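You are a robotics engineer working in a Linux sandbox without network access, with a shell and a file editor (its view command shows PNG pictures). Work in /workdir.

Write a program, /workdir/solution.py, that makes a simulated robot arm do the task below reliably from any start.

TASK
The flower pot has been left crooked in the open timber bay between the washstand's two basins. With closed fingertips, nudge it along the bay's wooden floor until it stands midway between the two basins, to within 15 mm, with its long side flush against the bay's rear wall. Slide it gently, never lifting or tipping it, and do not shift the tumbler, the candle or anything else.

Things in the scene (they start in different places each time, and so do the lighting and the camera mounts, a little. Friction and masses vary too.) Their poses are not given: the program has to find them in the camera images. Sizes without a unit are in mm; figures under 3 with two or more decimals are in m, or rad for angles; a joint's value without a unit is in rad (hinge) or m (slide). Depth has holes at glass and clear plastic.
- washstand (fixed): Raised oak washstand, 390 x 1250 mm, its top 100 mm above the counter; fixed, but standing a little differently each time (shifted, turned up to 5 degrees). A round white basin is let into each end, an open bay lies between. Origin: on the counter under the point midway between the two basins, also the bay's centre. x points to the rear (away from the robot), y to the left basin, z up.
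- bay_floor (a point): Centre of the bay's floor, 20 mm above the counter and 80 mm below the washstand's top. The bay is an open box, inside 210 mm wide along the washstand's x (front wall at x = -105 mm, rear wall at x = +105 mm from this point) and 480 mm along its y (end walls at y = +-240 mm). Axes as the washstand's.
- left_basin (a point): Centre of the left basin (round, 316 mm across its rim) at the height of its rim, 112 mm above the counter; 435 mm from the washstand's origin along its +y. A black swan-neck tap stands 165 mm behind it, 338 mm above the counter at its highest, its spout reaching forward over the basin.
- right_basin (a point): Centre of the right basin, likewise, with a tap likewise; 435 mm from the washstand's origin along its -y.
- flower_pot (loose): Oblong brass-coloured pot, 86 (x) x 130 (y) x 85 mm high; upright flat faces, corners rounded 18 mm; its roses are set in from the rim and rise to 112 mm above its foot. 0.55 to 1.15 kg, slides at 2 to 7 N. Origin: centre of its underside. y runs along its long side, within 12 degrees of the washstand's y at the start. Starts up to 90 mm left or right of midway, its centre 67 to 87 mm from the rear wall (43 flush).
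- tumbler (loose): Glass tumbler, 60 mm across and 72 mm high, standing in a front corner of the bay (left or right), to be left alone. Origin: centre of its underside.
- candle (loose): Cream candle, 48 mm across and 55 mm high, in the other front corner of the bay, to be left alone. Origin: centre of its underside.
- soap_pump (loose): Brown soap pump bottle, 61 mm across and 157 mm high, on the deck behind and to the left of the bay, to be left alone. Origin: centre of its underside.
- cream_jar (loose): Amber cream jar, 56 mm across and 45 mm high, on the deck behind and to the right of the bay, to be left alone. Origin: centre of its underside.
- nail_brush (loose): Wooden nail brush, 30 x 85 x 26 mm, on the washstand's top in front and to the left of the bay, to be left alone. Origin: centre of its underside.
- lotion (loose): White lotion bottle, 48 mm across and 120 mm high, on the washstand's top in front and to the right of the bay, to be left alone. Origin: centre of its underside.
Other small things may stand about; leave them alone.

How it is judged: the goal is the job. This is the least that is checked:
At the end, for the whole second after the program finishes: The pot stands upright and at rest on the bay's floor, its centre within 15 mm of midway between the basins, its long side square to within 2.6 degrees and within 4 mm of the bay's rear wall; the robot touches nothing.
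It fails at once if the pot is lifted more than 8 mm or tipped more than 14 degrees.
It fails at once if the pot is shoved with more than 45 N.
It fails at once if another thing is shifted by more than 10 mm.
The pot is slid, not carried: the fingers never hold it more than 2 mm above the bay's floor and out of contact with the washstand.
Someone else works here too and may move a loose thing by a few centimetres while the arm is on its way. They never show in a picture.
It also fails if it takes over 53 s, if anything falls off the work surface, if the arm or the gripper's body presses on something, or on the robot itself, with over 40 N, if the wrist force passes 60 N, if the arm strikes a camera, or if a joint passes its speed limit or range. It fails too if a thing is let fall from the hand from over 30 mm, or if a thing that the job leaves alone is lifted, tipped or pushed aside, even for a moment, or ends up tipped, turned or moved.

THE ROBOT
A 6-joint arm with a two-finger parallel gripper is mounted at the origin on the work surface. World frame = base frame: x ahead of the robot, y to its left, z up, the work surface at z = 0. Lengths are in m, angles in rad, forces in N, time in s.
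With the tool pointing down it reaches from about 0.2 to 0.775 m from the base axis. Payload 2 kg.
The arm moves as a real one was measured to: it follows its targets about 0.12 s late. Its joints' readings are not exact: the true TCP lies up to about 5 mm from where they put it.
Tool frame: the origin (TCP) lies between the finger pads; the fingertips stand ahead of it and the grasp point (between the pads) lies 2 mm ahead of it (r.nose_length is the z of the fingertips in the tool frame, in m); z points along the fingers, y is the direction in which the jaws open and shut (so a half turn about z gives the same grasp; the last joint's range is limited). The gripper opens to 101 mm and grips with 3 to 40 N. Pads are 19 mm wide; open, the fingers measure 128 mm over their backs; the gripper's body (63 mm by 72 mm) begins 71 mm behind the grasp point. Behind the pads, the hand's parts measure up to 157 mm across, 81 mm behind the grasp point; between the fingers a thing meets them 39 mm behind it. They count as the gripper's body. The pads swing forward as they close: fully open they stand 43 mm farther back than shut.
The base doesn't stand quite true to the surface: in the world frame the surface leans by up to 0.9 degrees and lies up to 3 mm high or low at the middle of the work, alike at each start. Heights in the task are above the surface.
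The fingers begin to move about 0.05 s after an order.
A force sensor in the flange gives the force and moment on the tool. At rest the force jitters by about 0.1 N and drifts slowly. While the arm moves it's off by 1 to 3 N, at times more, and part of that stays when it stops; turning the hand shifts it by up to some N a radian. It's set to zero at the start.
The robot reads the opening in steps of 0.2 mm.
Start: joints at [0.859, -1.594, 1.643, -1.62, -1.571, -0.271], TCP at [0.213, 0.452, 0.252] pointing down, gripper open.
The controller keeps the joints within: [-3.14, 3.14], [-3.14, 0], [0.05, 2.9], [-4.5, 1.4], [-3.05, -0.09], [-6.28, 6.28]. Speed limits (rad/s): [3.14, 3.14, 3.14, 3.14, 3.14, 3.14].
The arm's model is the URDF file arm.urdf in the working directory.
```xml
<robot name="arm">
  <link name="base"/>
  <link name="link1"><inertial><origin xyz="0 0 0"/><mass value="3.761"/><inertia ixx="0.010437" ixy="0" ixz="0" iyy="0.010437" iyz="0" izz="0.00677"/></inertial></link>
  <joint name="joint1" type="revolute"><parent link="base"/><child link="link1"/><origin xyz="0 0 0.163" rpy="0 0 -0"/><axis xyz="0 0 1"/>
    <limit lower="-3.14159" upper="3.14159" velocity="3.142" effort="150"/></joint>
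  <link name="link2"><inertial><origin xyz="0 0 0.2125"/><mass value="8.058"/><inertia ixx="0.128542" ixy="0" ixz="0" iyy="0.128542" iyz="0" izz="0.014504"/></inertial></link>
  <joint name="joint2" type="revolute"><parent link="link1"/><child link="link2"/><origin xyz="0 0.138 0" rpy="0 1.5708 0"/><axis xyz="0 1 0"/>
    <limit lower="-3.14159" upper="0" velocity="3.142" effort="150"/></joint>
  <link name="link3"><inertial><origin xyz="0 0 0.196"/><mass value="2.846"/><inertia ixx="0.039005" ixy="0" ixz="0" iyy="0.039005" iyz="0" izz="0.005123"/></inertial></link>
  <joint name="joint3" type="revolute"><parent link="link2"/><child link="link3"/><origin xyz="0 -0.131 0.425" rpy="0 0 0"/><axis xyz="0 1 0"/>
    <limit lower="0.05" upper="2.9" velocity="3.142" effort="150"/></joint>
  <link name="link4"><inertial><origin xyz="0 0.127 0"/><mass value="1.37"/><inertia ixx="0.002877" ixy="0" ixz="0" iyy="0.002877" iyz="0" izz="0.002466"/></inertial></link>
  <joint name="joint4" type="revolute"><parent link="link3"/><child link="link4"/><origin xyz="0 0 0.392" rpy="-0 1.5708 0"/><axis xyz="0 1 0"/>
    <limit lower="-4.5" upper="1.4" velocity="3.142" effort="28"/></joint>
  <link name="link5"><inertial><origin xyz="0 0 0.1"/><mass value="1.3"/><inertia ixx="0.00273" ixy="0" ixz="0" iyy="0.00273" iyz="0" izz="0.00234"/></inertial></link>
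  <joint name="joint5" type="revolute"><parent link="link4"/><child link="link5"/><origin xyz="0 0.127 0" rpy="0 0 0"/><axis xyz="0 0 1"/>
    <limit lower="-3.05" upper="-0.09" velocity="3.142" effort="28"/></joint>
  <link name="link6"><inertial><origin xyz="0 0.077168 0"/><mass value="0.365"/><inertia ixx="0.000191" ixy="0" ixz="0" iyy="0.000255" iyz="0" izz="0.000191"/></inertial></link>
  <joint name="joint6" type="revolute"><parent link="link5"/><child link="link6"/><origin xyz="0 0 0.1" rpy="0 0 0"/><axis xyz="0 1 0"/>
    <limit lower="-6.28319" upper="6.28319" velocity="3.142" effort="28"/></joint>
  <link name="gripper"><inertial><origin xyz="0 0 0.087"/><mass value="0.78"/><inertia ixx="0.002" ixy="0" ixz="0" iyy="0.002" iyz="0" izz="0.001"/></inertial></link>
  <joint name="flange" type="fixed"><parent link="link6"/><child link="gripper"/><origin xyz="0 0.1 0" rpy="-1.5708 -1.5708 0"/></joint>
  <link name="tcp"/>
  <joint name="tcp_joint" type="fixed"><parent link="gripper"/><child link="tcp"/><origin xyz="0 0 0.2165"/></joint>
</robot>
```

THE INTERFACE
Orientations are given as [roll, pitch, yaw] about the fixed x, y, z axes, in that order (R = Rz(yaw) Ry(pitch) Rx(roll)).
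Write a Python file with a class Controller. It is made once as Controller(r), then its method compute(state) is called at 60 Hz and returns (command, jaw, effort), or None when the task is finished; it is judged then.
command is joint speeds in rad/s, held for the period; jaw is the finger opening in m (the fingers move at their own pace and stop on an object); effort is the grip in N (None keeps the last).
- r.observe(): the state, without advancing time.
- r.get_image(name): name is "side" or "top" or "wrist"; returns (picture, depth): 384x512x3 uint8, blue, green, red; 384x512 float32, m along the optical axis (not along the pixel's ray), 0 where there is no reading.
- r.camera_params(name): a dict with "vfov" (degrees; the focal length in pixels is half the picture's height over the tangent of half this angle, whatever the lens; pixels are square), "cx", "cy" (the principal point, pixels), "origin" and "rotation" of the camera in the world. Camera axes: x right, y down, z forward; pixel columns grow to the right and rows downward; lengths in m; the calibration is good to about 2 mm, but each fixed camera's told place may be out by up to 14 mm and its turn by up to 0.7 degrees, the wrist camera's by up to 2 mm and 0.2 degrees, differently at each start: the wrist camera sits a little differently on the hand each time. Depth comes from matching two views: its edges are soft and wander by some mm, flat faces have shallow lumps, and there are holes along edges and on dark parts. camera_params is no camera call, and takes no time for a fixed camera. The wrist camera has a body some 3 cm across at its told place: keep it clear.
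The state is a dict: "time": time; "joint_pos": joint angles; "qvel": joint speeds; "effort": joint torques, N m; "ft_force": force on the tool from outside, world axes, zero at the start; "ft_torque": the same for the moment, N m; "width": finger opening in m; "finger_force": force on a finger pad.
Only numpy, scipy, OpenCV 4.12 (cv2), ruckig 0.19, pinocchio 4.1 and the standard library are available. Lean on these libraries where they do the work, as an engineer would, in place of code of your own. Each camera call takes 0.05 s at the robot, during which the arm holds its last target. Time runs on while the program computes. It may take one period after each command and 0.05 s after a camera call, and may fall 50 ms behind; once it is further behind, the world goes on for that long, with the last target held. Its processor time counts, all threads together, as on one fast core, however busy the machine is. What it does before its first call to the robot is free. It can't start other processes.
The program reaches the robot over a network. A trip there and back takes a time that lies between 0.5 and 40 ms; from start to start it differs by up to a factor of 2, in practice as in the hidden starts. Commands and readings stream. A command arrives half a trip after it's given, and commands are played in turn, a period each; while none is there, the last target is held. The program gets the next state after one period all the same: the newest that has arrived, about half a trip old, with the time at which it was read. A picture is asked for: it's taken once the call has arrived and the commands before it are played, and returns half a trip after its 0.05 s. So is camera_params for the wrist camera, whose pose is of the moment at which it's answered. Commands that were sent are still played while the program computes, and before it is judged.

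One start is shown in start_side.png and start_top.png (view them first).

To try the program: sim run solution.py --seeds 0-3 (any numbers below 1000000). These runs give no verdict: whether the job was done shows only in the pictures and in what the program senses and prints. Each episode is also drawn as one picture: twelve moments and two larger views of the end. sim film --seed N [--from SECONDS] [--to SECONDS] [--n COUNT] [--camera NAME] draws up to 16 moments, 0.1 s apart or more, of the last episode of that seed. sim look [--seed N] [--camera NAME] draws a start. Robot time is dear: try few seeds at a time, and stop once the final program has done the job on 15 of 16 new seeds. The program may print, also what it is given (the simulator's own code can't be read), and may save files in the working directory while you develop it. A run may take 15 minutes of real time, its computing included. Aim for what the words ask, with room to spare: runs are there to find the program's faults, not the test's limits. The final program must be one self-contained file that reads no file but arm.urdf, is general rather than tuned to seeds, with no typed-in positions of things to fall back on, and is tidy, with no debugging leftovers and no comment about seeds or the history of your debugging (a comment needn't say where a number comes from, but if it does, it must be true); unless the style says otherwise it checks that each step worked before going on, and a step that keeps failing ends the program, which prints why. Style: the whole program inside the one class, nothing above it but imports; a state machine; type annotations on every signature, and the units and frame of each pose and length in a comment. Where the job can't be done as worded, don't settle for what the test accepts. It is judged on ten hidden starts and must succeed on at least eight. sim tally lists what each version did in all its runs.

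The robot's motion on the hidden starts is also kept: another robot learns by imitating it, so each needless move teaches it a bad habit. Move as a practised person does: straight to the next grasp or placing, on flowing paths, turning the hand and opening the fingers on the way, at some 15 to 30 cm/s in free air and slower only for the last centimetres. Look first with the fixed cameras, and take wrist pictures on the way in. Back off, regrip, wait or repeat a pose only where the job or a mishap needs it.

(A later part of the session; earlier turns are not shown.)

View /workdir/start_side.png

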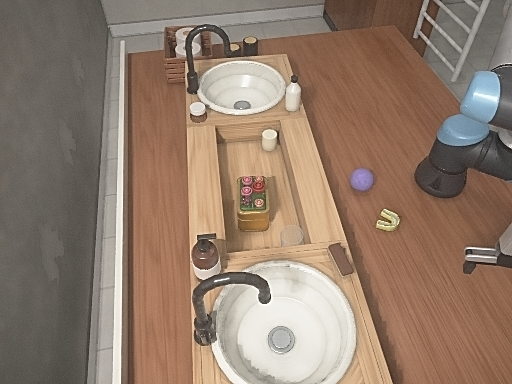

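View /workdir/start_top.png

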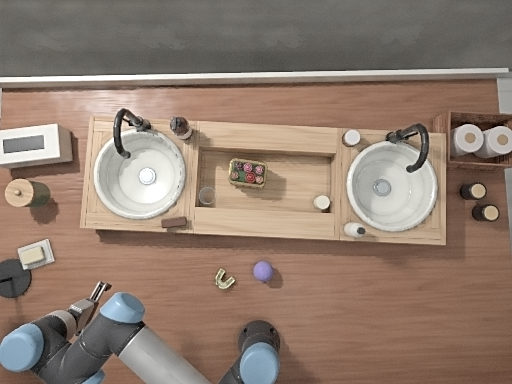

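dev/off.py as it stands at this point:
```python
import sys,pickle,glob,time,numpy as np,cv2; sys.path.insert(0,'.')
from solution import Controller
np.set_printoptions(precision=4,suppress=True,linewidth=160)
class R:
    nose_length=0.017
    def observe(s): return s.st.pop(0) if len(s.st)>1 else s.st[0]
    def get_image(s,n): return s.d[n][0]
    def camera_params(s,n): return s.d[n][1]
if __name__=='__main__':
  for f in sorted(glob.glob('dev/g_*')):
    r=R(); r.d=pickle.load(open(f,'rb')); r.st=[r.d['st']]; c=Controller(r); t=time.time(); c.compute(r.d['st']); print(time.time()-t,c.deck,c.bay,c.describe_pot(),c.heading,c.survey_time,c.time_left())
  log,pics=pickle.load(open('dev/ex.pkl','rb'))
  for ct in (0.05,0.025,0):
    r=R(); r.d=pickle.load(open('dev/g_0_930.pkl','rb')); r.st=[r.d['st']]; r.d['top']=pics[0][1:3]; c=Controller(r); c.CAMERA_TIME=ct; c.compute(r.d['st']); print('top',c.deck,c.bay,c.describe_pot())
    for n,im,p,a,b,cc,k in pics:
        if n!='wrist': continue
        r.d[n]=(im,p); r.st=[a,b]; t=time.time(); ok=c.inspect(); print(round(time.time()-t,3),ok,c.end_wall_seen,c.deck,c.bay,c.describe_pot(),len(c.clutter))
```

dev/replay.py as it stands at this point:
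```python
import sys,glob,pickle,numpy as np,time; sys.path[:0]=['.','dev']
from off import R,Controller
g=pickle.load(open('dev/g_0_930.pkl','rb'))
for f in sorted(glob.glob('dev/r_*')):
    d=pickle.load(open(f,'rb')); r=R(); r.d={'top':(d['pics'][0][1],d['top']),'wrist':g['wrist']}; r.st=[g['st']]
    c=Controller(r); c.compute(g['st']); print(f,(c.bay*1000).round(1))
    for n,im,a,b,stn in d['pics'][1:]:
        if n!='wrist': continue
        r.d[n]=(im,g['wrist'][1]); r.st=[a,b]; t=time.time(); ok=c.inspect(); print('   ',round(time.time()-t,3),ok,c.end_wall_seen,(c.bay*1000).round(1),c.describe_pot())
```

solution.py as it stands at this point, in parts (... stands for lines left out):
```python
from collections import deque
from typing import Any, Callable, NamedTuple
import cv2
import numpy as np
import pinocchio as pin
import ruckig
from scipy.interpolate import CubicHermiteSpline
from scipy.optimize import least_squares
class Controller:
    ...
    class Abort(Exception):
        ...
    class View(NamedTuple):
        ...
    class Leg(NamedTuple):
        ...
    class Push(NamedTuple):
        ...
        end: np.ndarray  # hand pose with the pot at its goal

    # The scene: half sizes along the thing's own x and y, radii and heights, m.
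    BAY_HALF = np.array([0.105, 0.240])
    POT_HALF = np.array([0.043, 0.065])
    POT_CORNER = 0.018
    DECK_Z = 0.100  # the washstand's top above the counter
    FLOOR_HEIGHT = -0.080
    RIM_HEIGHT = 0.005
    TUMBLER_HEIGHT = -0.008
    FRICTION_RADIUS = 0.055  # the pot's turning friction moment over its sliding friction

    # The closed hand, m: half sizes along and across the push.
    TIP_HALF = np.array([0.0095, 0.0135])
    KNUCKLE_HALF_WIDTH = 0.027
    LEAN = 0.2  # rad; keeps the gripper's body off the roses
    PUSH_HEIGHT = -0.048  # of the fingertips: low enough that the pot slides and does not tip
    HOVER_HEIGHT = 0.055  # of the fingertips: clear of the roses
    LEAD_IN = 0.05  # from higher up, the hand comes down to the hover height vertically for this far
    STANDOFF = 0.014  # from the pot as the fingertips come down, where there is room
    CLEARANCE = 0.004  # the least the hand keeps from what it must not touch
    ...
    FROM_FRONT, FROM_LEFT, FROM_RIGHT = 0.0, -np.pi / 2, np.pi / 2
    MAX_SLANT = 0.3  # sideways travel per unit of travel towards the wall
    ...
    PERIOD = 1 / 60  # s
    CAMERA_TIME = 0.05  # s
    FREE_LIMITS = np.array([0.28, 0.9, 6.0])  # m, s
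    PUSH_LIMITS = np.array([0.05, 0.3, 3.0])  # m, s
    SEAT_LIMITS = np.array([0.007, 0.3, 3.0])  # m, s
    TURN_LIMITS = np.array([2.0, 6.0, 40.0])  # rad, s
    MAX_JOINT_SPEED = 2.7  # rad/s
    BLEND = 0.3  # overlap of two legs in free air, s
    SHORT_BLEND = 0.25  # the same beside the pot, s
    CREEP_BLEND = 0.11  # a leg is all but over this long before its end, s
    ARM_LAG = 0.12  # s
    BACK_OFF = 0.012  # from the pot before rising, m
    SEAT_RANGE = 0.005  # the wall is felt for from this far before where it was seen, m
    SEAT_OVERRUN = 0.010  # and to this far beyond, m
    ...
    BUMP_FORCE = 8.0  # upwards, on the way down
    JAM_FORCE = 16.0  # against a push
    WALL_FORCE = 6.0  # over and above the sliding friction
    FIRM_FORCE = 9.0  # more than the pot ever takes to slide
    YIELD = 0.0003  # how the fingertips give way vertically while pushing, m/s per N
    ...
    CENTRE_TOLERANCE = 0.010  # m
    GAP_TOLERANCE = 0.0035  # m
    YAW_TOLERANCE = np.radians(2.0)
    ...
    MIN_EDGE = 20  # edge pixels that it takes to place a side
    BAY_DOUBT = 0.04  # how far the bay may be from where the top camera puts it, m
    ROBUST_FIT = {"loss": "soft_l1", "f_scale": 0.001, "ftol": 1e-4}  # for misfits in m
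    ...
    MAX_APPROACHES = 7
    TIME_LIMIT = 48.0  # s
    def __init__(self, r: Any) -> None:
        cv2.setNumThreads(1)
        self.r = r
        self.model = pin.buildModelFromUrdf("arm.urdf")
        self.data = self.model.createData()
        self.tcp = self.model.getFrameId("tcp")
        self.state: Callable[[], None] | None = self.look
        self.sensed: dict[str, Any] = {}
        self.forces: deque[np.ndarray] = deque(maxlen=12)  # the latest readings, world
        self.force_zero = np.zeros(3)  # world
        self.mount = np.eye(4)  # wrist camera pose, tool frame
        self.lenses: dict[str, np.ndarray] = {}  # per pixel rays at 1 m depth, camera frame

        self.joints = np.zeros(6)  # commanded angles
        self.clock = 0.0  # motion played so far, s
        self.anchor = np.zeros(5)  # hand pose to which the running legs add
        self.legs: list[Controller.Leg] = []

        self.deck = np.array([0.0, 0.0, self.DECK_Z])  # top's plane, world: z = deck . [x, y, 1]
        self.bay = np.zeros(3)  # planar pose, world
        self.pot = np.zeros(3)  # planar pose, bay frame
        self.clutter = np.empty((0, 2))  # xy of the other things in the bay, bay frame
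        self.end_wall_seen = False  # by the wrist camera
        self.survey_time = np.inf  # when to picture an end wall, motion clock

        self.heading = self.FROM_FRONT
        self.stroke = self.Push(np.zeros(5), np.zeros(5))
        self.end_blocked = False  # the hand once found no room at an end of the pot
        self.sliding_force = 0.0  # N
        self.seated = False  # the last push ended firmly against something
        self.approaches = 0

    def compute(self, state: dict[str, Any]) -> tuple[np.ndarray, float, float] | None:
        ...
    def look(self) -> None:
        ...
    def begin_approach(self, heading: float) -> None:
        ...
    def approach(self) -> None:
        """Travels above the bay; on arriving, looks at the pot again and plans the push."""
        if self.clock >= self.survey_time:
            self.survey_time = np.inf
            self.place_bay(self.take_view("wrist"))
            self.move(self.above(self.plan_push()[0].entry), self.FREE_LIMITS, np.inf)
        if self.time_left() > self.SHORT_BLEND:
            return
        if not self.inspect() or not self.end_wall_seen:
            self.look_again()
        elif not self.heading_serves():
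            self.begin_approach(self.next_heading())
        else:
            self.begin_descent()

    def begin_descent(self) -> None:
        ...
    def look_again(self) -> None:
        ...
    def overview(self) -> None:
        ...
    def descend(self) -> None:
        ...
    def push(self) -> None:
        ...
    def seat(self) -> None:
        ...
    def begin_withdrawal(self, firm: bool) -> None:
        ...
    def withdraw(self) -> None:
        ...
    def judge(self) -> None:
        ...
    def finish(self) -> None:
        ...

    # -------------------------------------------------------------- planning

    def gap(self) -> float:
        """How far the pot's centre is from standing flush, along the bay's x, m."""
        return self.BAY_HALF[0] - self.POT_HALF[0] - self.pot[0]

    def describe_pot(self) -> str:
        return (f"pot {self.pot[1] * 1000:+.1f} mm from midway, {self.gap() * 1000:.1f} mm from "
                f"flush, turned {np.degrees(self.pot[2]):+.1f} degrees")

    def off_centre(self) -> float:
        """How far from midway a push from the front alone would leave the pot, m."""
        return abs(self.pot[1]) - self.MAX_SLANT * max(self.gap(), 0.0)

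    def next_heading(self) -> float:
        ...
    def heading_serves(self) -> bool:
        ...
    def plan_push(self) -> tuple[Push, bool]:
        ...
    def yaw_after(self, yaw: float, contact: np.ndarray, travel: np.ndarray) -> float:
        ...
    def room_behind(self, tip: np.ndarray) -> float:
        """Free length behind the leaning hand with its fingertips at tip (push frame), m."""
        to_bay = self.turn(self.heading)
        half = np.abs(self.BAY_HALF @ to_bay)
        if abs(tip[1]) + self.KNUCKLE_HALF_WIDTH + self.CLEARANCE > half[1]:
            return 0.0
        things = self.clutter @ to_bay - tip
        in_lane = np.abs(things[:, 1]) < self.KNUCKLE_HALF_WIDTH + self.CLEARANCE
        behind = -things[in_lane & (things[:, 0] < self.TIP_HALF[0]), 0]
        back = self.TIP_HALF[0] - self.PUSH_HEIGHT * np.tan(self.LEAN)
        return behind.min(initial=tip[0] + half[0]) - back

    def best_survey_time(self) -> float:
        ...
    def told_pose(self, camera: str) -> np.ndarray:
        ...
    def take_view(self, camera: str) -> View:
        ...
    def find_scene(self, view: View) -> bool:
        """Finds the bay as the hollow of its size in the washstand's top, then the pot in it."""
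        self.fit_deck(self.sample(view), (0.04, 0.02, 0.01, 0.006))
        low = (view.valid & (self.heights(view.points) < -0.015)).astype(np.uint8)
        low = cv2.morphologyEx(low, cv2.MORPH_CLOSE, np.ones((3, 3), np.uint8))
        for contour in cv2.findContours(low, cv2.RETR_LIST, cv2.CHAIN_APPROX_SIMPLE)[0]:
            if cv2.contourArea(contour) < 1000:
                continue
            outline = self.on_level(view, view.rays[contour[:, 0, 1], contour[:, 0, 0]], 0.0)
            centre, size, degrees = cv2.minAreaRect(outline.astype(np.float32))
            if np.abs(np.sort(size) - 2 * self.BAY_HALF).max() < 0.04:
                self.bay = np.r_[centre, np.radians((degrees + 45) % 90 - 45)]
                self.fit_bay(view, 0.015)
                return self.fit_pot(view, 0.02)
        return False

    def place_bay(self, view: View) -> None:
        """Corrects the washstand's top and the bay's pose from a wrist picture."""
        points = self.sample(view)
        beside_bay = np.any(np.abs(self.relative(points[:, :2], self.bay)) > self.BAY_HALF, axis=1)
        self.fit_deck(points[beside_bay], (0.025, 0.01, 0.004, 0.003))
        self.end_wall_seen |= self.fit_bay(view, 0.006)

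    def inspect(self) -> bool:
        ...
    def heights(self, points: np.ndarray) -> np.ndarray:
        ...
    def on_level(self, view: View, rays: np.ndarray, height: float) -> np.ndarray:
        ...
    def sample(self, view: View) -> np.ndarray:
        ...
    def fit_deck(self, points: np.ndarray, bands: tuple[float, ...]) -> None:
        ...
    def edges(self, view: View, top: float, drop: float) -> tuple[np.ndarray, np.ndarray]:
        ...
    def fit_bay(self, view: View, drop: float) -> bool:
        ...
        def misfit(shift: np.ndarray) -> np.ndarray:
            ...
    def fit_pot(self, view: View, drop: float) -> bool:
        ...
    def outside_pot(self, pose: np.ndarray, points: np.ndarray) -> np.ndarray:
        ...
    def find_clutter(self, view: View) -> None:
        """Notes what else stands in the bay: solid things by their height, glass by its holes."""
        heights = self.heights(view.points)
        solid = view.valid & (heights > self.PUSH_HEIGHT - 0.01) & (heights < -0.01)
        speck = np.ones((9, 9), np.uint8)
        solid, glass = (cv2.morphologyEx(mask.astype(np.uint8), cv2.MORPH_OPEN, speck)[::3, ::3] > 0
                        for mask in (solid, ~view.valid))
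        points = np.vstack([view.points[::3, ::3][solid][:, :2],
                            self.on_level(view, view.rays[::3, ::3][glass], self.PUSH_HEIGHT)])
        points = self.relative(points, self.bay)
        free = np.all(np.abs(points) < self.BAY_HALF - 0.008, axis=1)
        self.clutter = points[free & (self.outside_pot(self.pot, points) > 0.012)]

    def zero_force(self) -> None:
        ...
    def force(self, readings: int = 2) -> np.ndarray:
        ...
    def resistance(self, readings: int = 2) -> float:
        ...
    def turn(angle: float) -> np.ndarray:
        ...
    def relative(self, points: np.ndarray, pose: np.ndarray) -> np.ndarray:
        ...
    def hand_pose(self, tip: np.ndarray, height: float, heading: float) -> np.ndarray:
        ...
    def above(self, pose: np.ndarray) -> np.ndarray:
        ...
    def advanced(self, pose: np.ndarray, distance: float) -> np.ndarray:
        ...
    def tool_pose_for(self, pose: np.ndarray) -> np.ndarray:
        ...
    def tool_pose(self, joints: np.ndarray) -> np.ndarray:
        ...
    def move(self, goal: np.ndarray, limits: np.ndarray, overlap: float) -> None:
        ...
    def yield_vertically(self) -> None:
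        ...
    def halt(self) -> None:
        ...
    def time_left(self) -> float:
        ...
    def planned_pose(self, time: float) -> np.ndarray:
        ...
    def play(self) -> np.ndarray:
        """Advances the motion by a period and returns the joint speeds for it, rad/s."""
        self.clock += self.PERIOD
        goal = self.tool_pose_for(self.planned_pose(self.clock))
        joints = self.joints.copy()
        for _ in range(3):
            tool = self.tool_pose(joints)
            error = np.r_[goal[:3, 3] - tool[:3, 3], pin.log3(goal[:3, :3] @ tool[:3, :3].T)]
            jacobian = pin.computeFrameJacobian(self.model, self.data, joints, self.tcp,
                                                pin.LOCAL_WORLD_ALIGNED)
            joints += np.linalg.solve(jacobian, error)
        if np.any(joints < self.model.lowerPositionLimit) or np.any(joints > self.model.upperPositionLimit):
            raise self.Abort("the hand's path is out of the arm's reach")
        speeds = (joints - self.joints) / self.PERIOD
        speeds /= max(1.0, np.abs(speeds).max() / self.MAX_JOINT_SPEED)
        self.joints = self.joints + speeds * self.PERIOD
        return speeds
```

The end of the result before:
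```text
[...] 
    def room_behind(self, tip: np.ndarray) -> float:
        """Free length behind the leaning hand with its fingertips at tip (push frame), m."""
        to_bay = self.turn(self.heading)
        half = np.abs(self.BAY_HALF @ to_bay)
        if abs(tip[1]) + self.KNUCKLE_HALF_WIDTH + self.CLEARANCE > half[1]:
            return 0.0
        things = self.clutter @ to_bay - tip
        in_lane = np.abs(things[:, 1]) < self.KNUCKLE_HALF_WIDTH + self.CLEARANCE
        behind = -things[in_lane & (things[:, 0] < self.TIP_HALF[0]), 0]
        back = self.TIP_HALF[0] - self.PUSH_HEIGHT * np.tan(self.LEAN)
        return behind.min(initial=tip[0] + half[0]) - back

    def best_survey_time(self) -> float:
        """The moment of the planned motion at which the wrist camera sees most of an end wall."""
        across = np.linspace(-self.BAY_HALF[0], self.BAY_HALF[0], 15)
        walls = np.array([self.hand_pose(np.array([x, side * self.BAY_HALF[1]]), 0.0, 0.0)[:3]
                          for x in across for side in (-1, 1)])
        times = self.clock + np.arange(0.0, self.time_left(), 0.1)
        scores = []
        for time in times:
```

```bash
cd /workdir; python3 - <<'E'
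s=open('solution.py').read()
def rep(a,b):
    global s
    assert s.count(a)==1,a
    s=s.replace(a,b)
rep("    FLOOR_HEIGHT = -0.080\n","");rep("    TUMBLER_HEIGHT = -0.008\n","")
rep("if self.clock >= self.survey_time:","if not self.end_wall_seen and self.clock >= self.survey_time:")
rep("""        heights = self.heights(view.points)
        solid = view.valid & (heights > self.PUSH_HEIGHT - 0.01) & (heights < -0.01)
""","""        heights = self.heights(view.points)
        tall = view.valid & (heights > -0.01)  # m; the hand, the pot and the washstand's top
        solid = view.valid & ~tall & (heights > self.PUSH_HEIGHT - 0.01)
        # Holes within something tall are its dark parts, not glass.
        covered = cv2.morphologyEx(tall.astype(np.uint8), cv2.MORPH_CLOSE, np.ones((31, 31), np.uint8))
        holes = ~view.valid & (covered == 0)
""")
rep("(solid, ~view.valid))","(solid, holes))")
rep("""        if np.any(joints < self.model.lowerPositionLimit) or np.any(joints > self.model.upperPositionLimit):
""","""        if np.any((joints < self.model.lowerPositionLimit) | (joints > self.model.upperPositionLimit)):
""")
rep("self.BAY_HALF - 0.008, axis=1)","self.BAY_HALF - 0.008, axis=1)  # m")
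rep("points) > 0.012)]","points) > 0.012)]  # m")
rep("(0.04, 0.02, 0.01, 0.006))","(0.04, 0.02, 0.01, 0.006))  # m")
rep("(0.025, 0.01, 0.004, 0.003))","(0.025, 0.01, 0.004, 0.003))  # m")
rep("< -0.015)).astype(np.uint8)","< -0.015)).astype(np.uint8)  # m")
rep("contourArea(contour) < 1000:","contourArea(contour) < 1000:  # pixels")
rep("2 * self.BAY_HALF).max() < 0.04:","2 * self.BAY_HALF).max() < 0.04:  # m")
rep("        self.heading = self.FROM_FRONT\n        self.stroke","        self.heading = self.FROM_FRONT  # of the current push, bay frame\n        self.stroke")
rep("    def describe_pot(self) -> str:\n",'    def describe_pot(self) -> str:\n        """The pot\'s last measured pose, for messages."""\n')
open('solution.py','w').write(s)
E
cat > dev/cl.py <<'E'
import sys,glob,pickle,numpy as np,cv2,time; sys.path[:0]=['.','dev']
from off import R,Controller
g=pickle.load(open('dev/g_0_930.pkl','rb')); T=[]
for f in sorted(glob.glob('dev/r_*'))[:15]:
    d=pickle.load(open(f,'rb')); r=R(); r.d={'top':(d['pics'][0][1],d['top']),'wrist':g['wrist']}; r.st=[g['st']]
    c=Controller(r); c.compute(g['st']); I=np.full((220,490,3),255,np.uint8)
    for k,(n,im,a,b,stn) in enumerate(d['pics'][1:4]):
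        r.d[n]=(im,g['wrist'][1]); r.st=[a,b]
        if c.inspect() and k>0:
            for x,y in c.clutter*1000: cv2.circle(I,(int(245-y),int(110-x)),1,[(0,0,255),(255,0,0)][k-1])
            if k==1: cv2.polylines(I,[cv2.boxPoints(((245-c.pot[1]*1000,110-c.pot[0]*1000),(130,86),-np.degrees(c.pot[2]))).astype(int)],True,(0,150,0))
    cv2.rectangle(I,(5,5),(485,215),0); T.append(I)
cv2.imwrite('dev/a.png',np.vstack([np.hstack(T[i:i+3]) for i in range(0,15,3)]))
E
python3 dev/cl.py
```

View /workdir/dev/a.png

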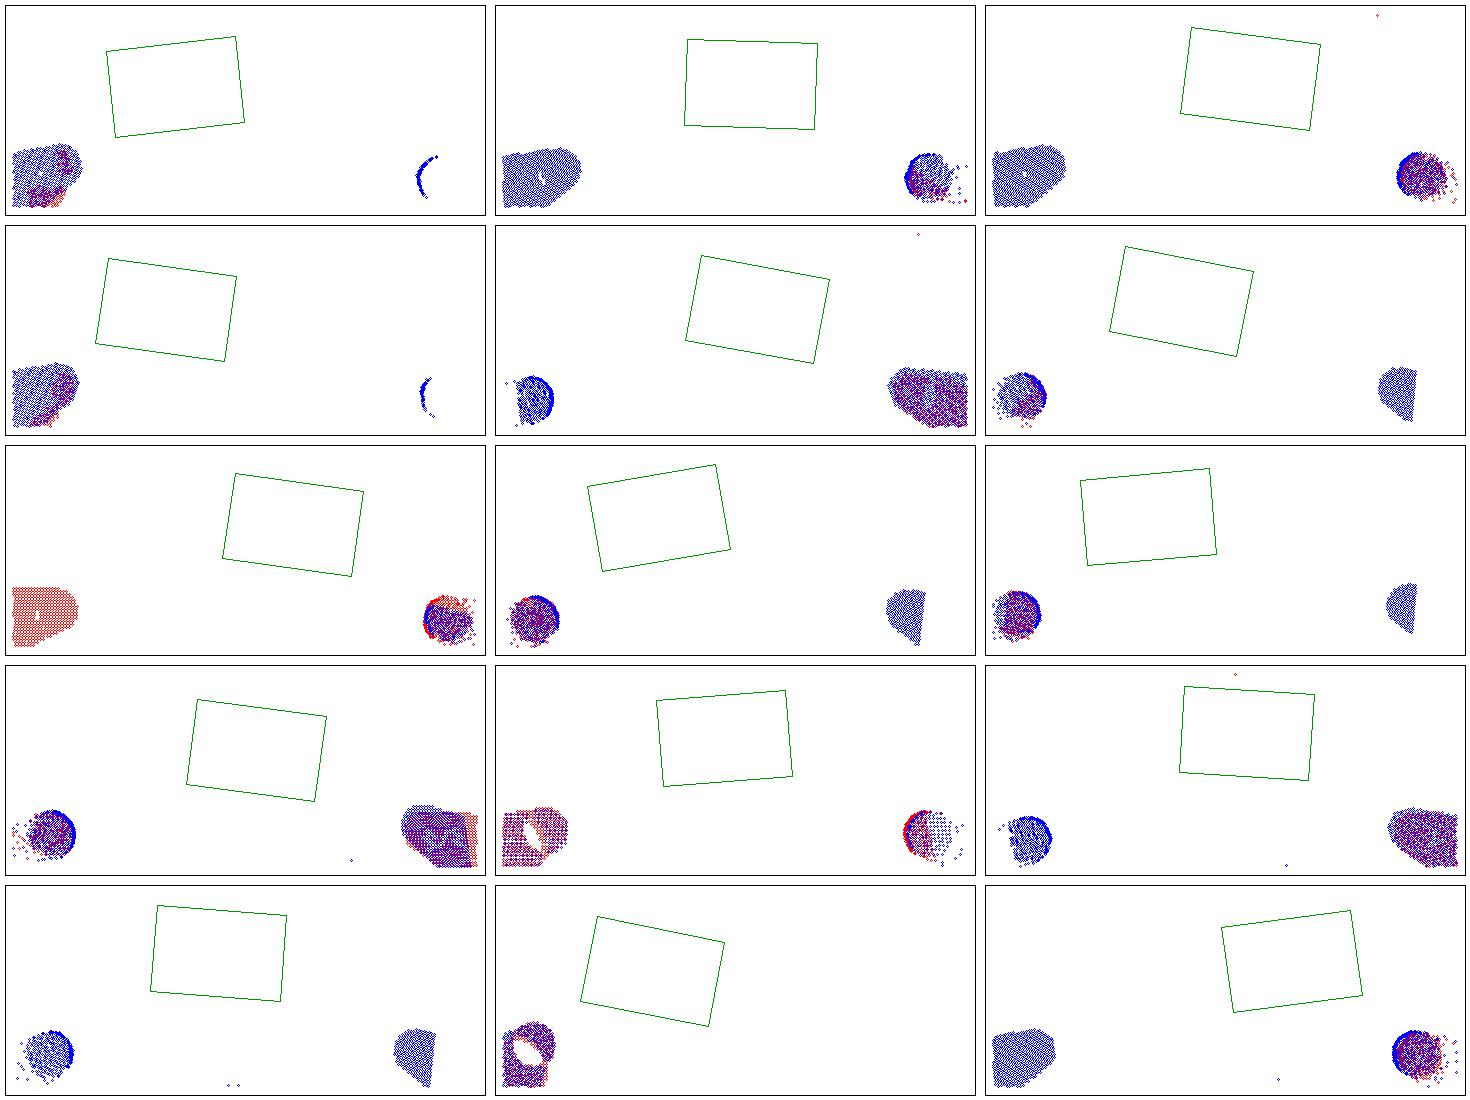

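```bash
cd /workdir; python3 - <<'E'
s=open('solution.py').read()
a="""        behind = -things[in_lane & (things[:, 0] < self.TIP_HALF[0]), 0]
"""
assert a in s
s=s.replace(a,a+"        behind = np.sort(behind)[3:]  # a few points may be stray readings\n")
open('solution.py','w').write(s)
E
sim run solution.py --seeds 1000-1007 | cut -c1-170
```

```text
seed 1000: ran (12.8 s)
  peaks (forces smoothed over 0.04 s; joint_speed as a share of its limit): {'wrist_N': 17.11, 'joint_speed': 0.74}
  printed:
    Done: pot +0.2 mm from midway, 0.8 mm from flush, turned +1.0 degrees.
seed 1001: ran (13.1 s)
  peaks (forces smoothed over 0.04 s; joint_speed as a share of its limit): {'wrist_N': 16.28, 'joint_speed': 0.7}
  printed:
    Done: pot +0.5 mm from midway, 1.6 mm from flush, turned -0.3 degrees.
seed 1002: ran (8.13 s)
  peaks (forces smoothed over 0.04 s; joint_speed as a share of its limit): {'wrist_N': 16.46, 'joint_speed': 0.22}
  printed:
    Done: pot +1.4 mm from midway, 1.0 mm from flush, turned +0.6 degrees.
seed 1003: ran (11.68 s)
  peaks (forces smoothed over 0.04 s; joint_speed as a share of its limit): {'wrist_N': 17.1, 'joint_speed': 0.79}
  printed:
    Done: pot +0.3 mm from midway, 1.6 mm from flush, turned +0.1 degrees.
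seed 1004: ran (12.32 s)
  peaks (forces smoothed over 0.04 s; joint_speed as a share of its limit): {'wrist_N': 16.87, 'joint_speed': 0.79}
  printed:
    Done: pot +1.5 mm from midway, 1.5 mm from flush, turned +0.2 degrees.
seed 1005: ran (11.84 s)
  peaks (forces smoothed over 0.04 s; joint_speed as a share of its limit): {'wrist_N': 16.66, 'joint_speed': 0.78}
  printed:
    Done: pot +0.8 mm from midway, 1.0 mm from flush, turned +0.5 degrees.
seed 1006: ran (11.86 s)
  peaks (forces smoothed over 0.04 s; joint_speed as a share of its limit): {'wrist_N': 17.2, 'joint_speed': 0.74}
  printed:
    Done: pot -0.1 mm from midway, 1.5 mm from flush, turned +0.2 degrees.
seed 1007: ran (11.77 s)
  peaks (forces smoothed over 0.04 s; joint_speed as a share of its limit): {'wrist_N': 18.17, 'joint_speed': 0.77}
  printed:
    Done: pot -0.3 mm from midway, 1.9 mm from flush, turned +0.2 degrees.
seed 1000 drawn, picture: /workdir/pics/film_29_1000.png
seed 1001 drawn, picture: /workdir/pics/film_29_1001.png
seed 1002 drawn, picture: /workdir/pics/film_29_1002.png
seed 1003 drawn, picture: /workdir/pics/film_29_1003.png
seed 1004 drawn, picture: /workdir/pics/film_29_1004.png
seed 1005 drawn, picture: /workdir/pics/film_29_1005.png
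seed 1006 drawn, picture: /workdir/pics/film_29_1006.png
seed 1007 drawn, picture: /workdir/pics/film_29_1007.png
8 run
```

```bash
cd /workdir; sim run solution.py --seeds 1008-1015 | grep -v drawn | cut -c1-170
python3 - <<'E'
import cv2,glob,numpy as np
F=[cv2.imread(glob.glob(f'pics/film_*_{s}.png')[0]) for s in range(1000,1016)]
W=[cv2.resize(f[675:1125,:600],(500,375)) for f in F]
cv2.imwrite('dev/a.png',np.vstack([np.hstack(W[i:i+4]) for i in range(0,16,4)]))
W=[cv2.resize(np.hstack([f[30:210,90:230],f[480:660,990:1130]]),None,fx=1.8,fy=1.8,interpolation=cv2.INTER_CUBIC) for f in F]
cv2.imwrite('dev/b.png',np.vstack([np.hstack(W[i:i+4]) for i in range(0,16,4)]))
E
sim tally
```

View /workdir/dev/a.png

View /workdir/dev/b.png

```text
seed 1008: ran (11.93 s)
  peaks (forces smoothed over 0.04 s; joint_speed as a share of its limit): {'wrist_N': 17.17, 'joint_speed': 0.78}
  printed:
    Done: pot +0.4 mm from midway, 1.3 mm from flush, turned +0.7 degrees.
seed 1009: ran (11.37 s)
  peaks (forces smoothed over 0.04 s; joint_speed as a share of its limit): {'wrist_N': 17.64, 'joint_speed': 0.78}
  printed:
    Done: pot -0.1 mm from midway, 1.4 mm from flush, turned +0.1 degrees.
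seed 1010: ran (11.39 s)
  peaks (forces smoothed over 0.04 s; joint_speed as a share of its limit): {'wrist_N': 17.66, 'joint_speed': 0.79}
  printed:
    Done: pot +0.3 mm from midway, 1.2 mm from flush, turned +0.7 degrees.
seed 1011: ran (12.14 s)
  peaks (forces smoothed over 0.04 s; joint_speed as a share of its limit): {'wrist_N': 17.35, 'joint_speed': 0.75}
  printed:
    Done: pot +0.0 mm from midway, 1.4 mm from flush, turned +0.1 degrees.
seed 1012: ran (11.54 s)
  peaks (forces smoothed over 0.04 s; joint_speed as a share of its limit): {'wrist_N': 16.32, 'joint_speed': 0.78}
  printed:
    Done: pot -0.0 mm from midway, 1.4 mm from flush, turned -0.8 degrees.
seed 1013: ran (12.72 s)
  peaks (forces smoothed over 0.04 s; joint_speed as a share of its limit): {'wrist_N': 16.01, 'joint_speed': 0.72}
  printed:
    Done: pot +0.4 mm from midway, 1.3 mm from flush, turned +0.6 degrees.
seed 1014: ran (12.75 s)
  peaks (forces smoothed over 0.04 s; joint_speed as a share of its limit): {'wrist_N': 16.25, 'joint_speed': 0.72}
  printed:
    Done: pot -1.1 mm from midway, 1.8 mm from flush, turned +0.2 degrees.
seed 1015: ran (12.97 s)
  peaks (forces smoothed over 0.04 s; joint_speed as a share of its limit): {'wrist_N': 17.47, 'joint_speed': 0.74}
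  printed:
    Done: pot -0.2 mm from midway, 1.0 mm from flush, turned +0.7 degrees.
8 run
version 1, dev/grab.py: 4 runs, on seeds 0-3; peak wrist force 0 N, highest fall 0 mm, largest shift of a thing to be left alone 0 mm
version 2, dev/ex.py: 1 runs, on seeds 0; peak wrist force 2 N, highest fall 0 mm, largest shift of a thing to be left alone 0 mm
version 3, dev/t.py: 3 runs, on seeds 0-2; peak wrist force 27 N, highest fall 0 mm, largest shift of a thing to be left alone 0 mm
version 4, dev/t.py: 8 runs, on seeds 3-10; peak wrist force 16 N, highest fall 0 mm, largest shift of a thing to be left alone 0 mm
version 5, dev/t.py: 1 runs, on seeds 3; peak wrist force 18 N, highest fall 0 mm, largest shift of a thing to be left alone 0 mm
version 6, dev/t.py: 2 runs, on seeds 11-12; peak wrist force 17 N, highest fall 0 mm, largest shift of a thing to be left alone 0 mm
version 7, dev/t.py: 1 runs, on seeds 13; peak wrist force 17 N, highest fall 0 mm, largest shift of a thing to be left alone 0 mm
version 8, dev/t.py: 1 runs, on seeds 14; peak wrist force 17 N, highest fall 0 mm, largest shift of a thing to be left alone 0 mm
version 9, solution.py as it stands: 16 runs, on seeds 1000-1015; peak wrist force 18 N, highest fall 0 mm, largest shift of a thing to be left alone 0 mm
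```

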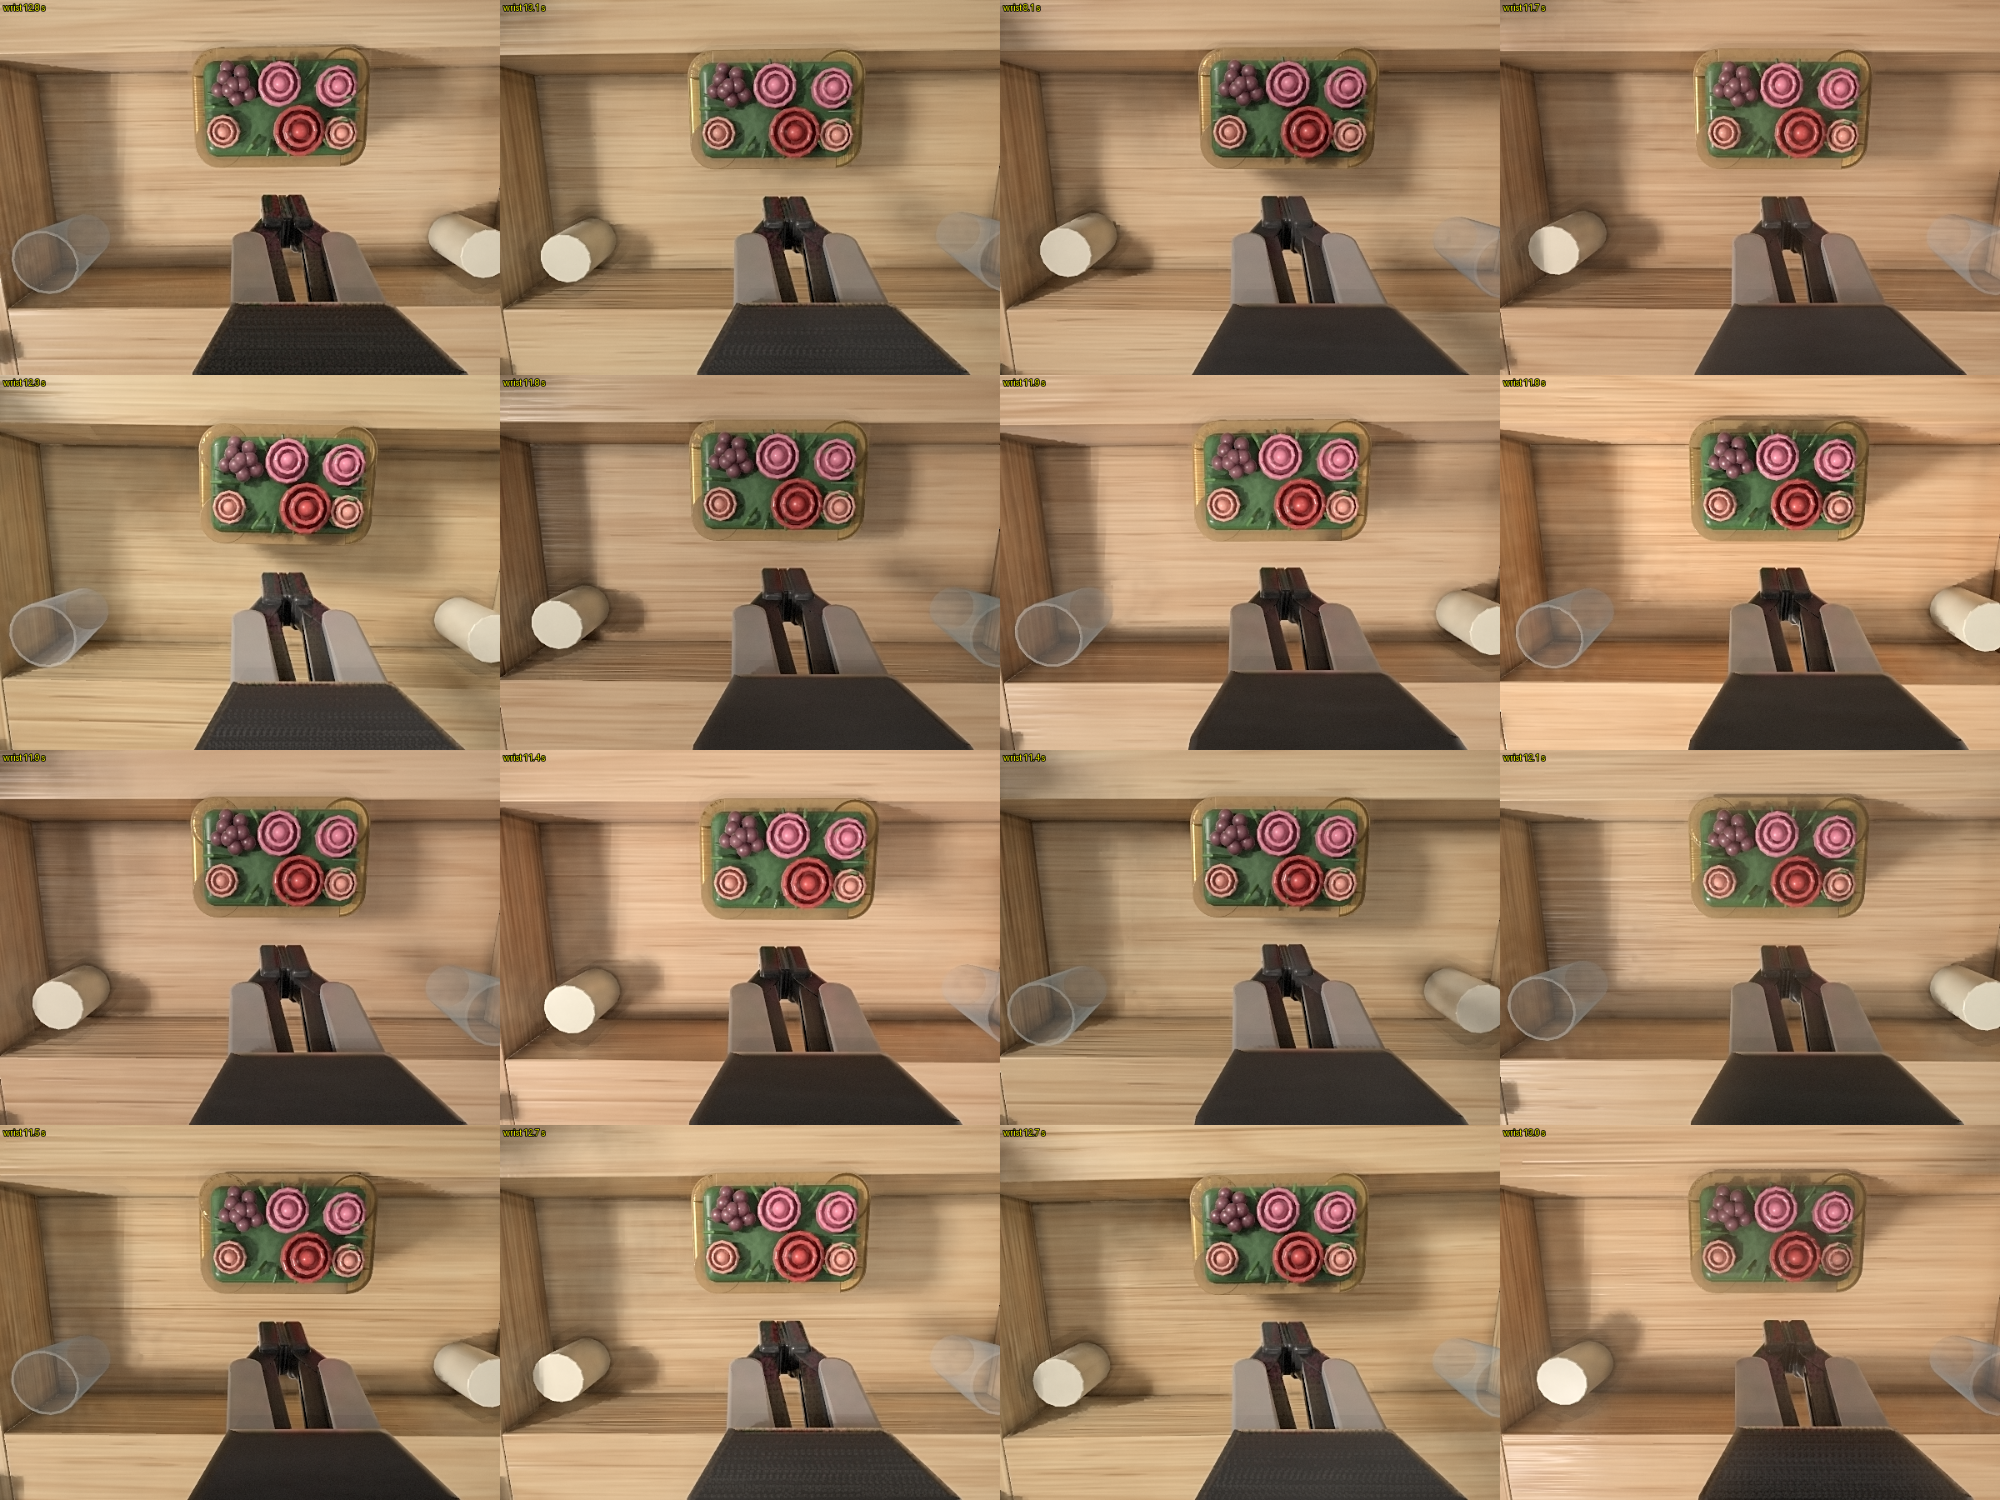

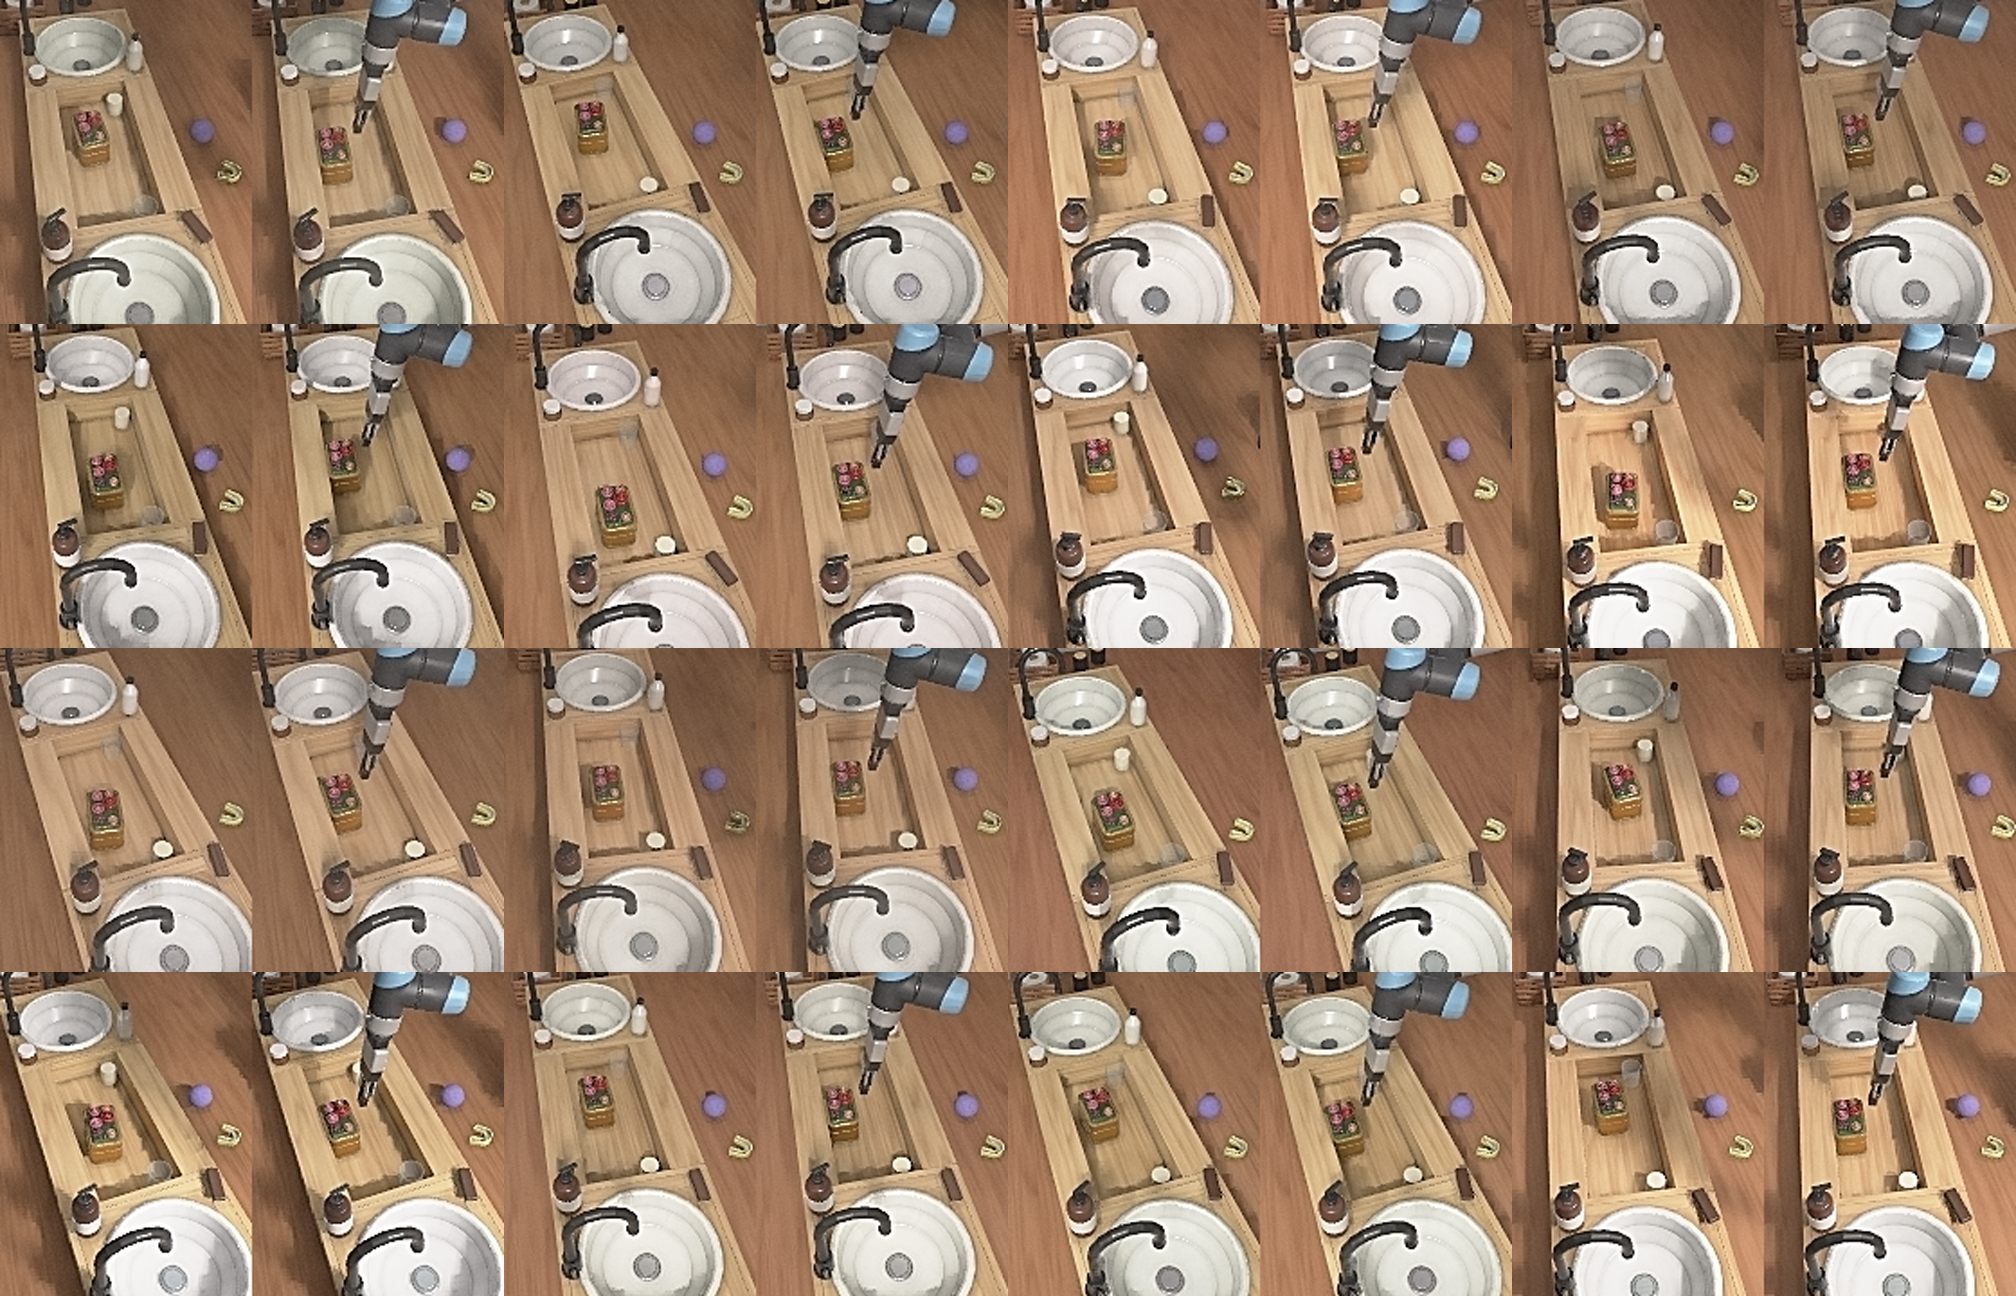

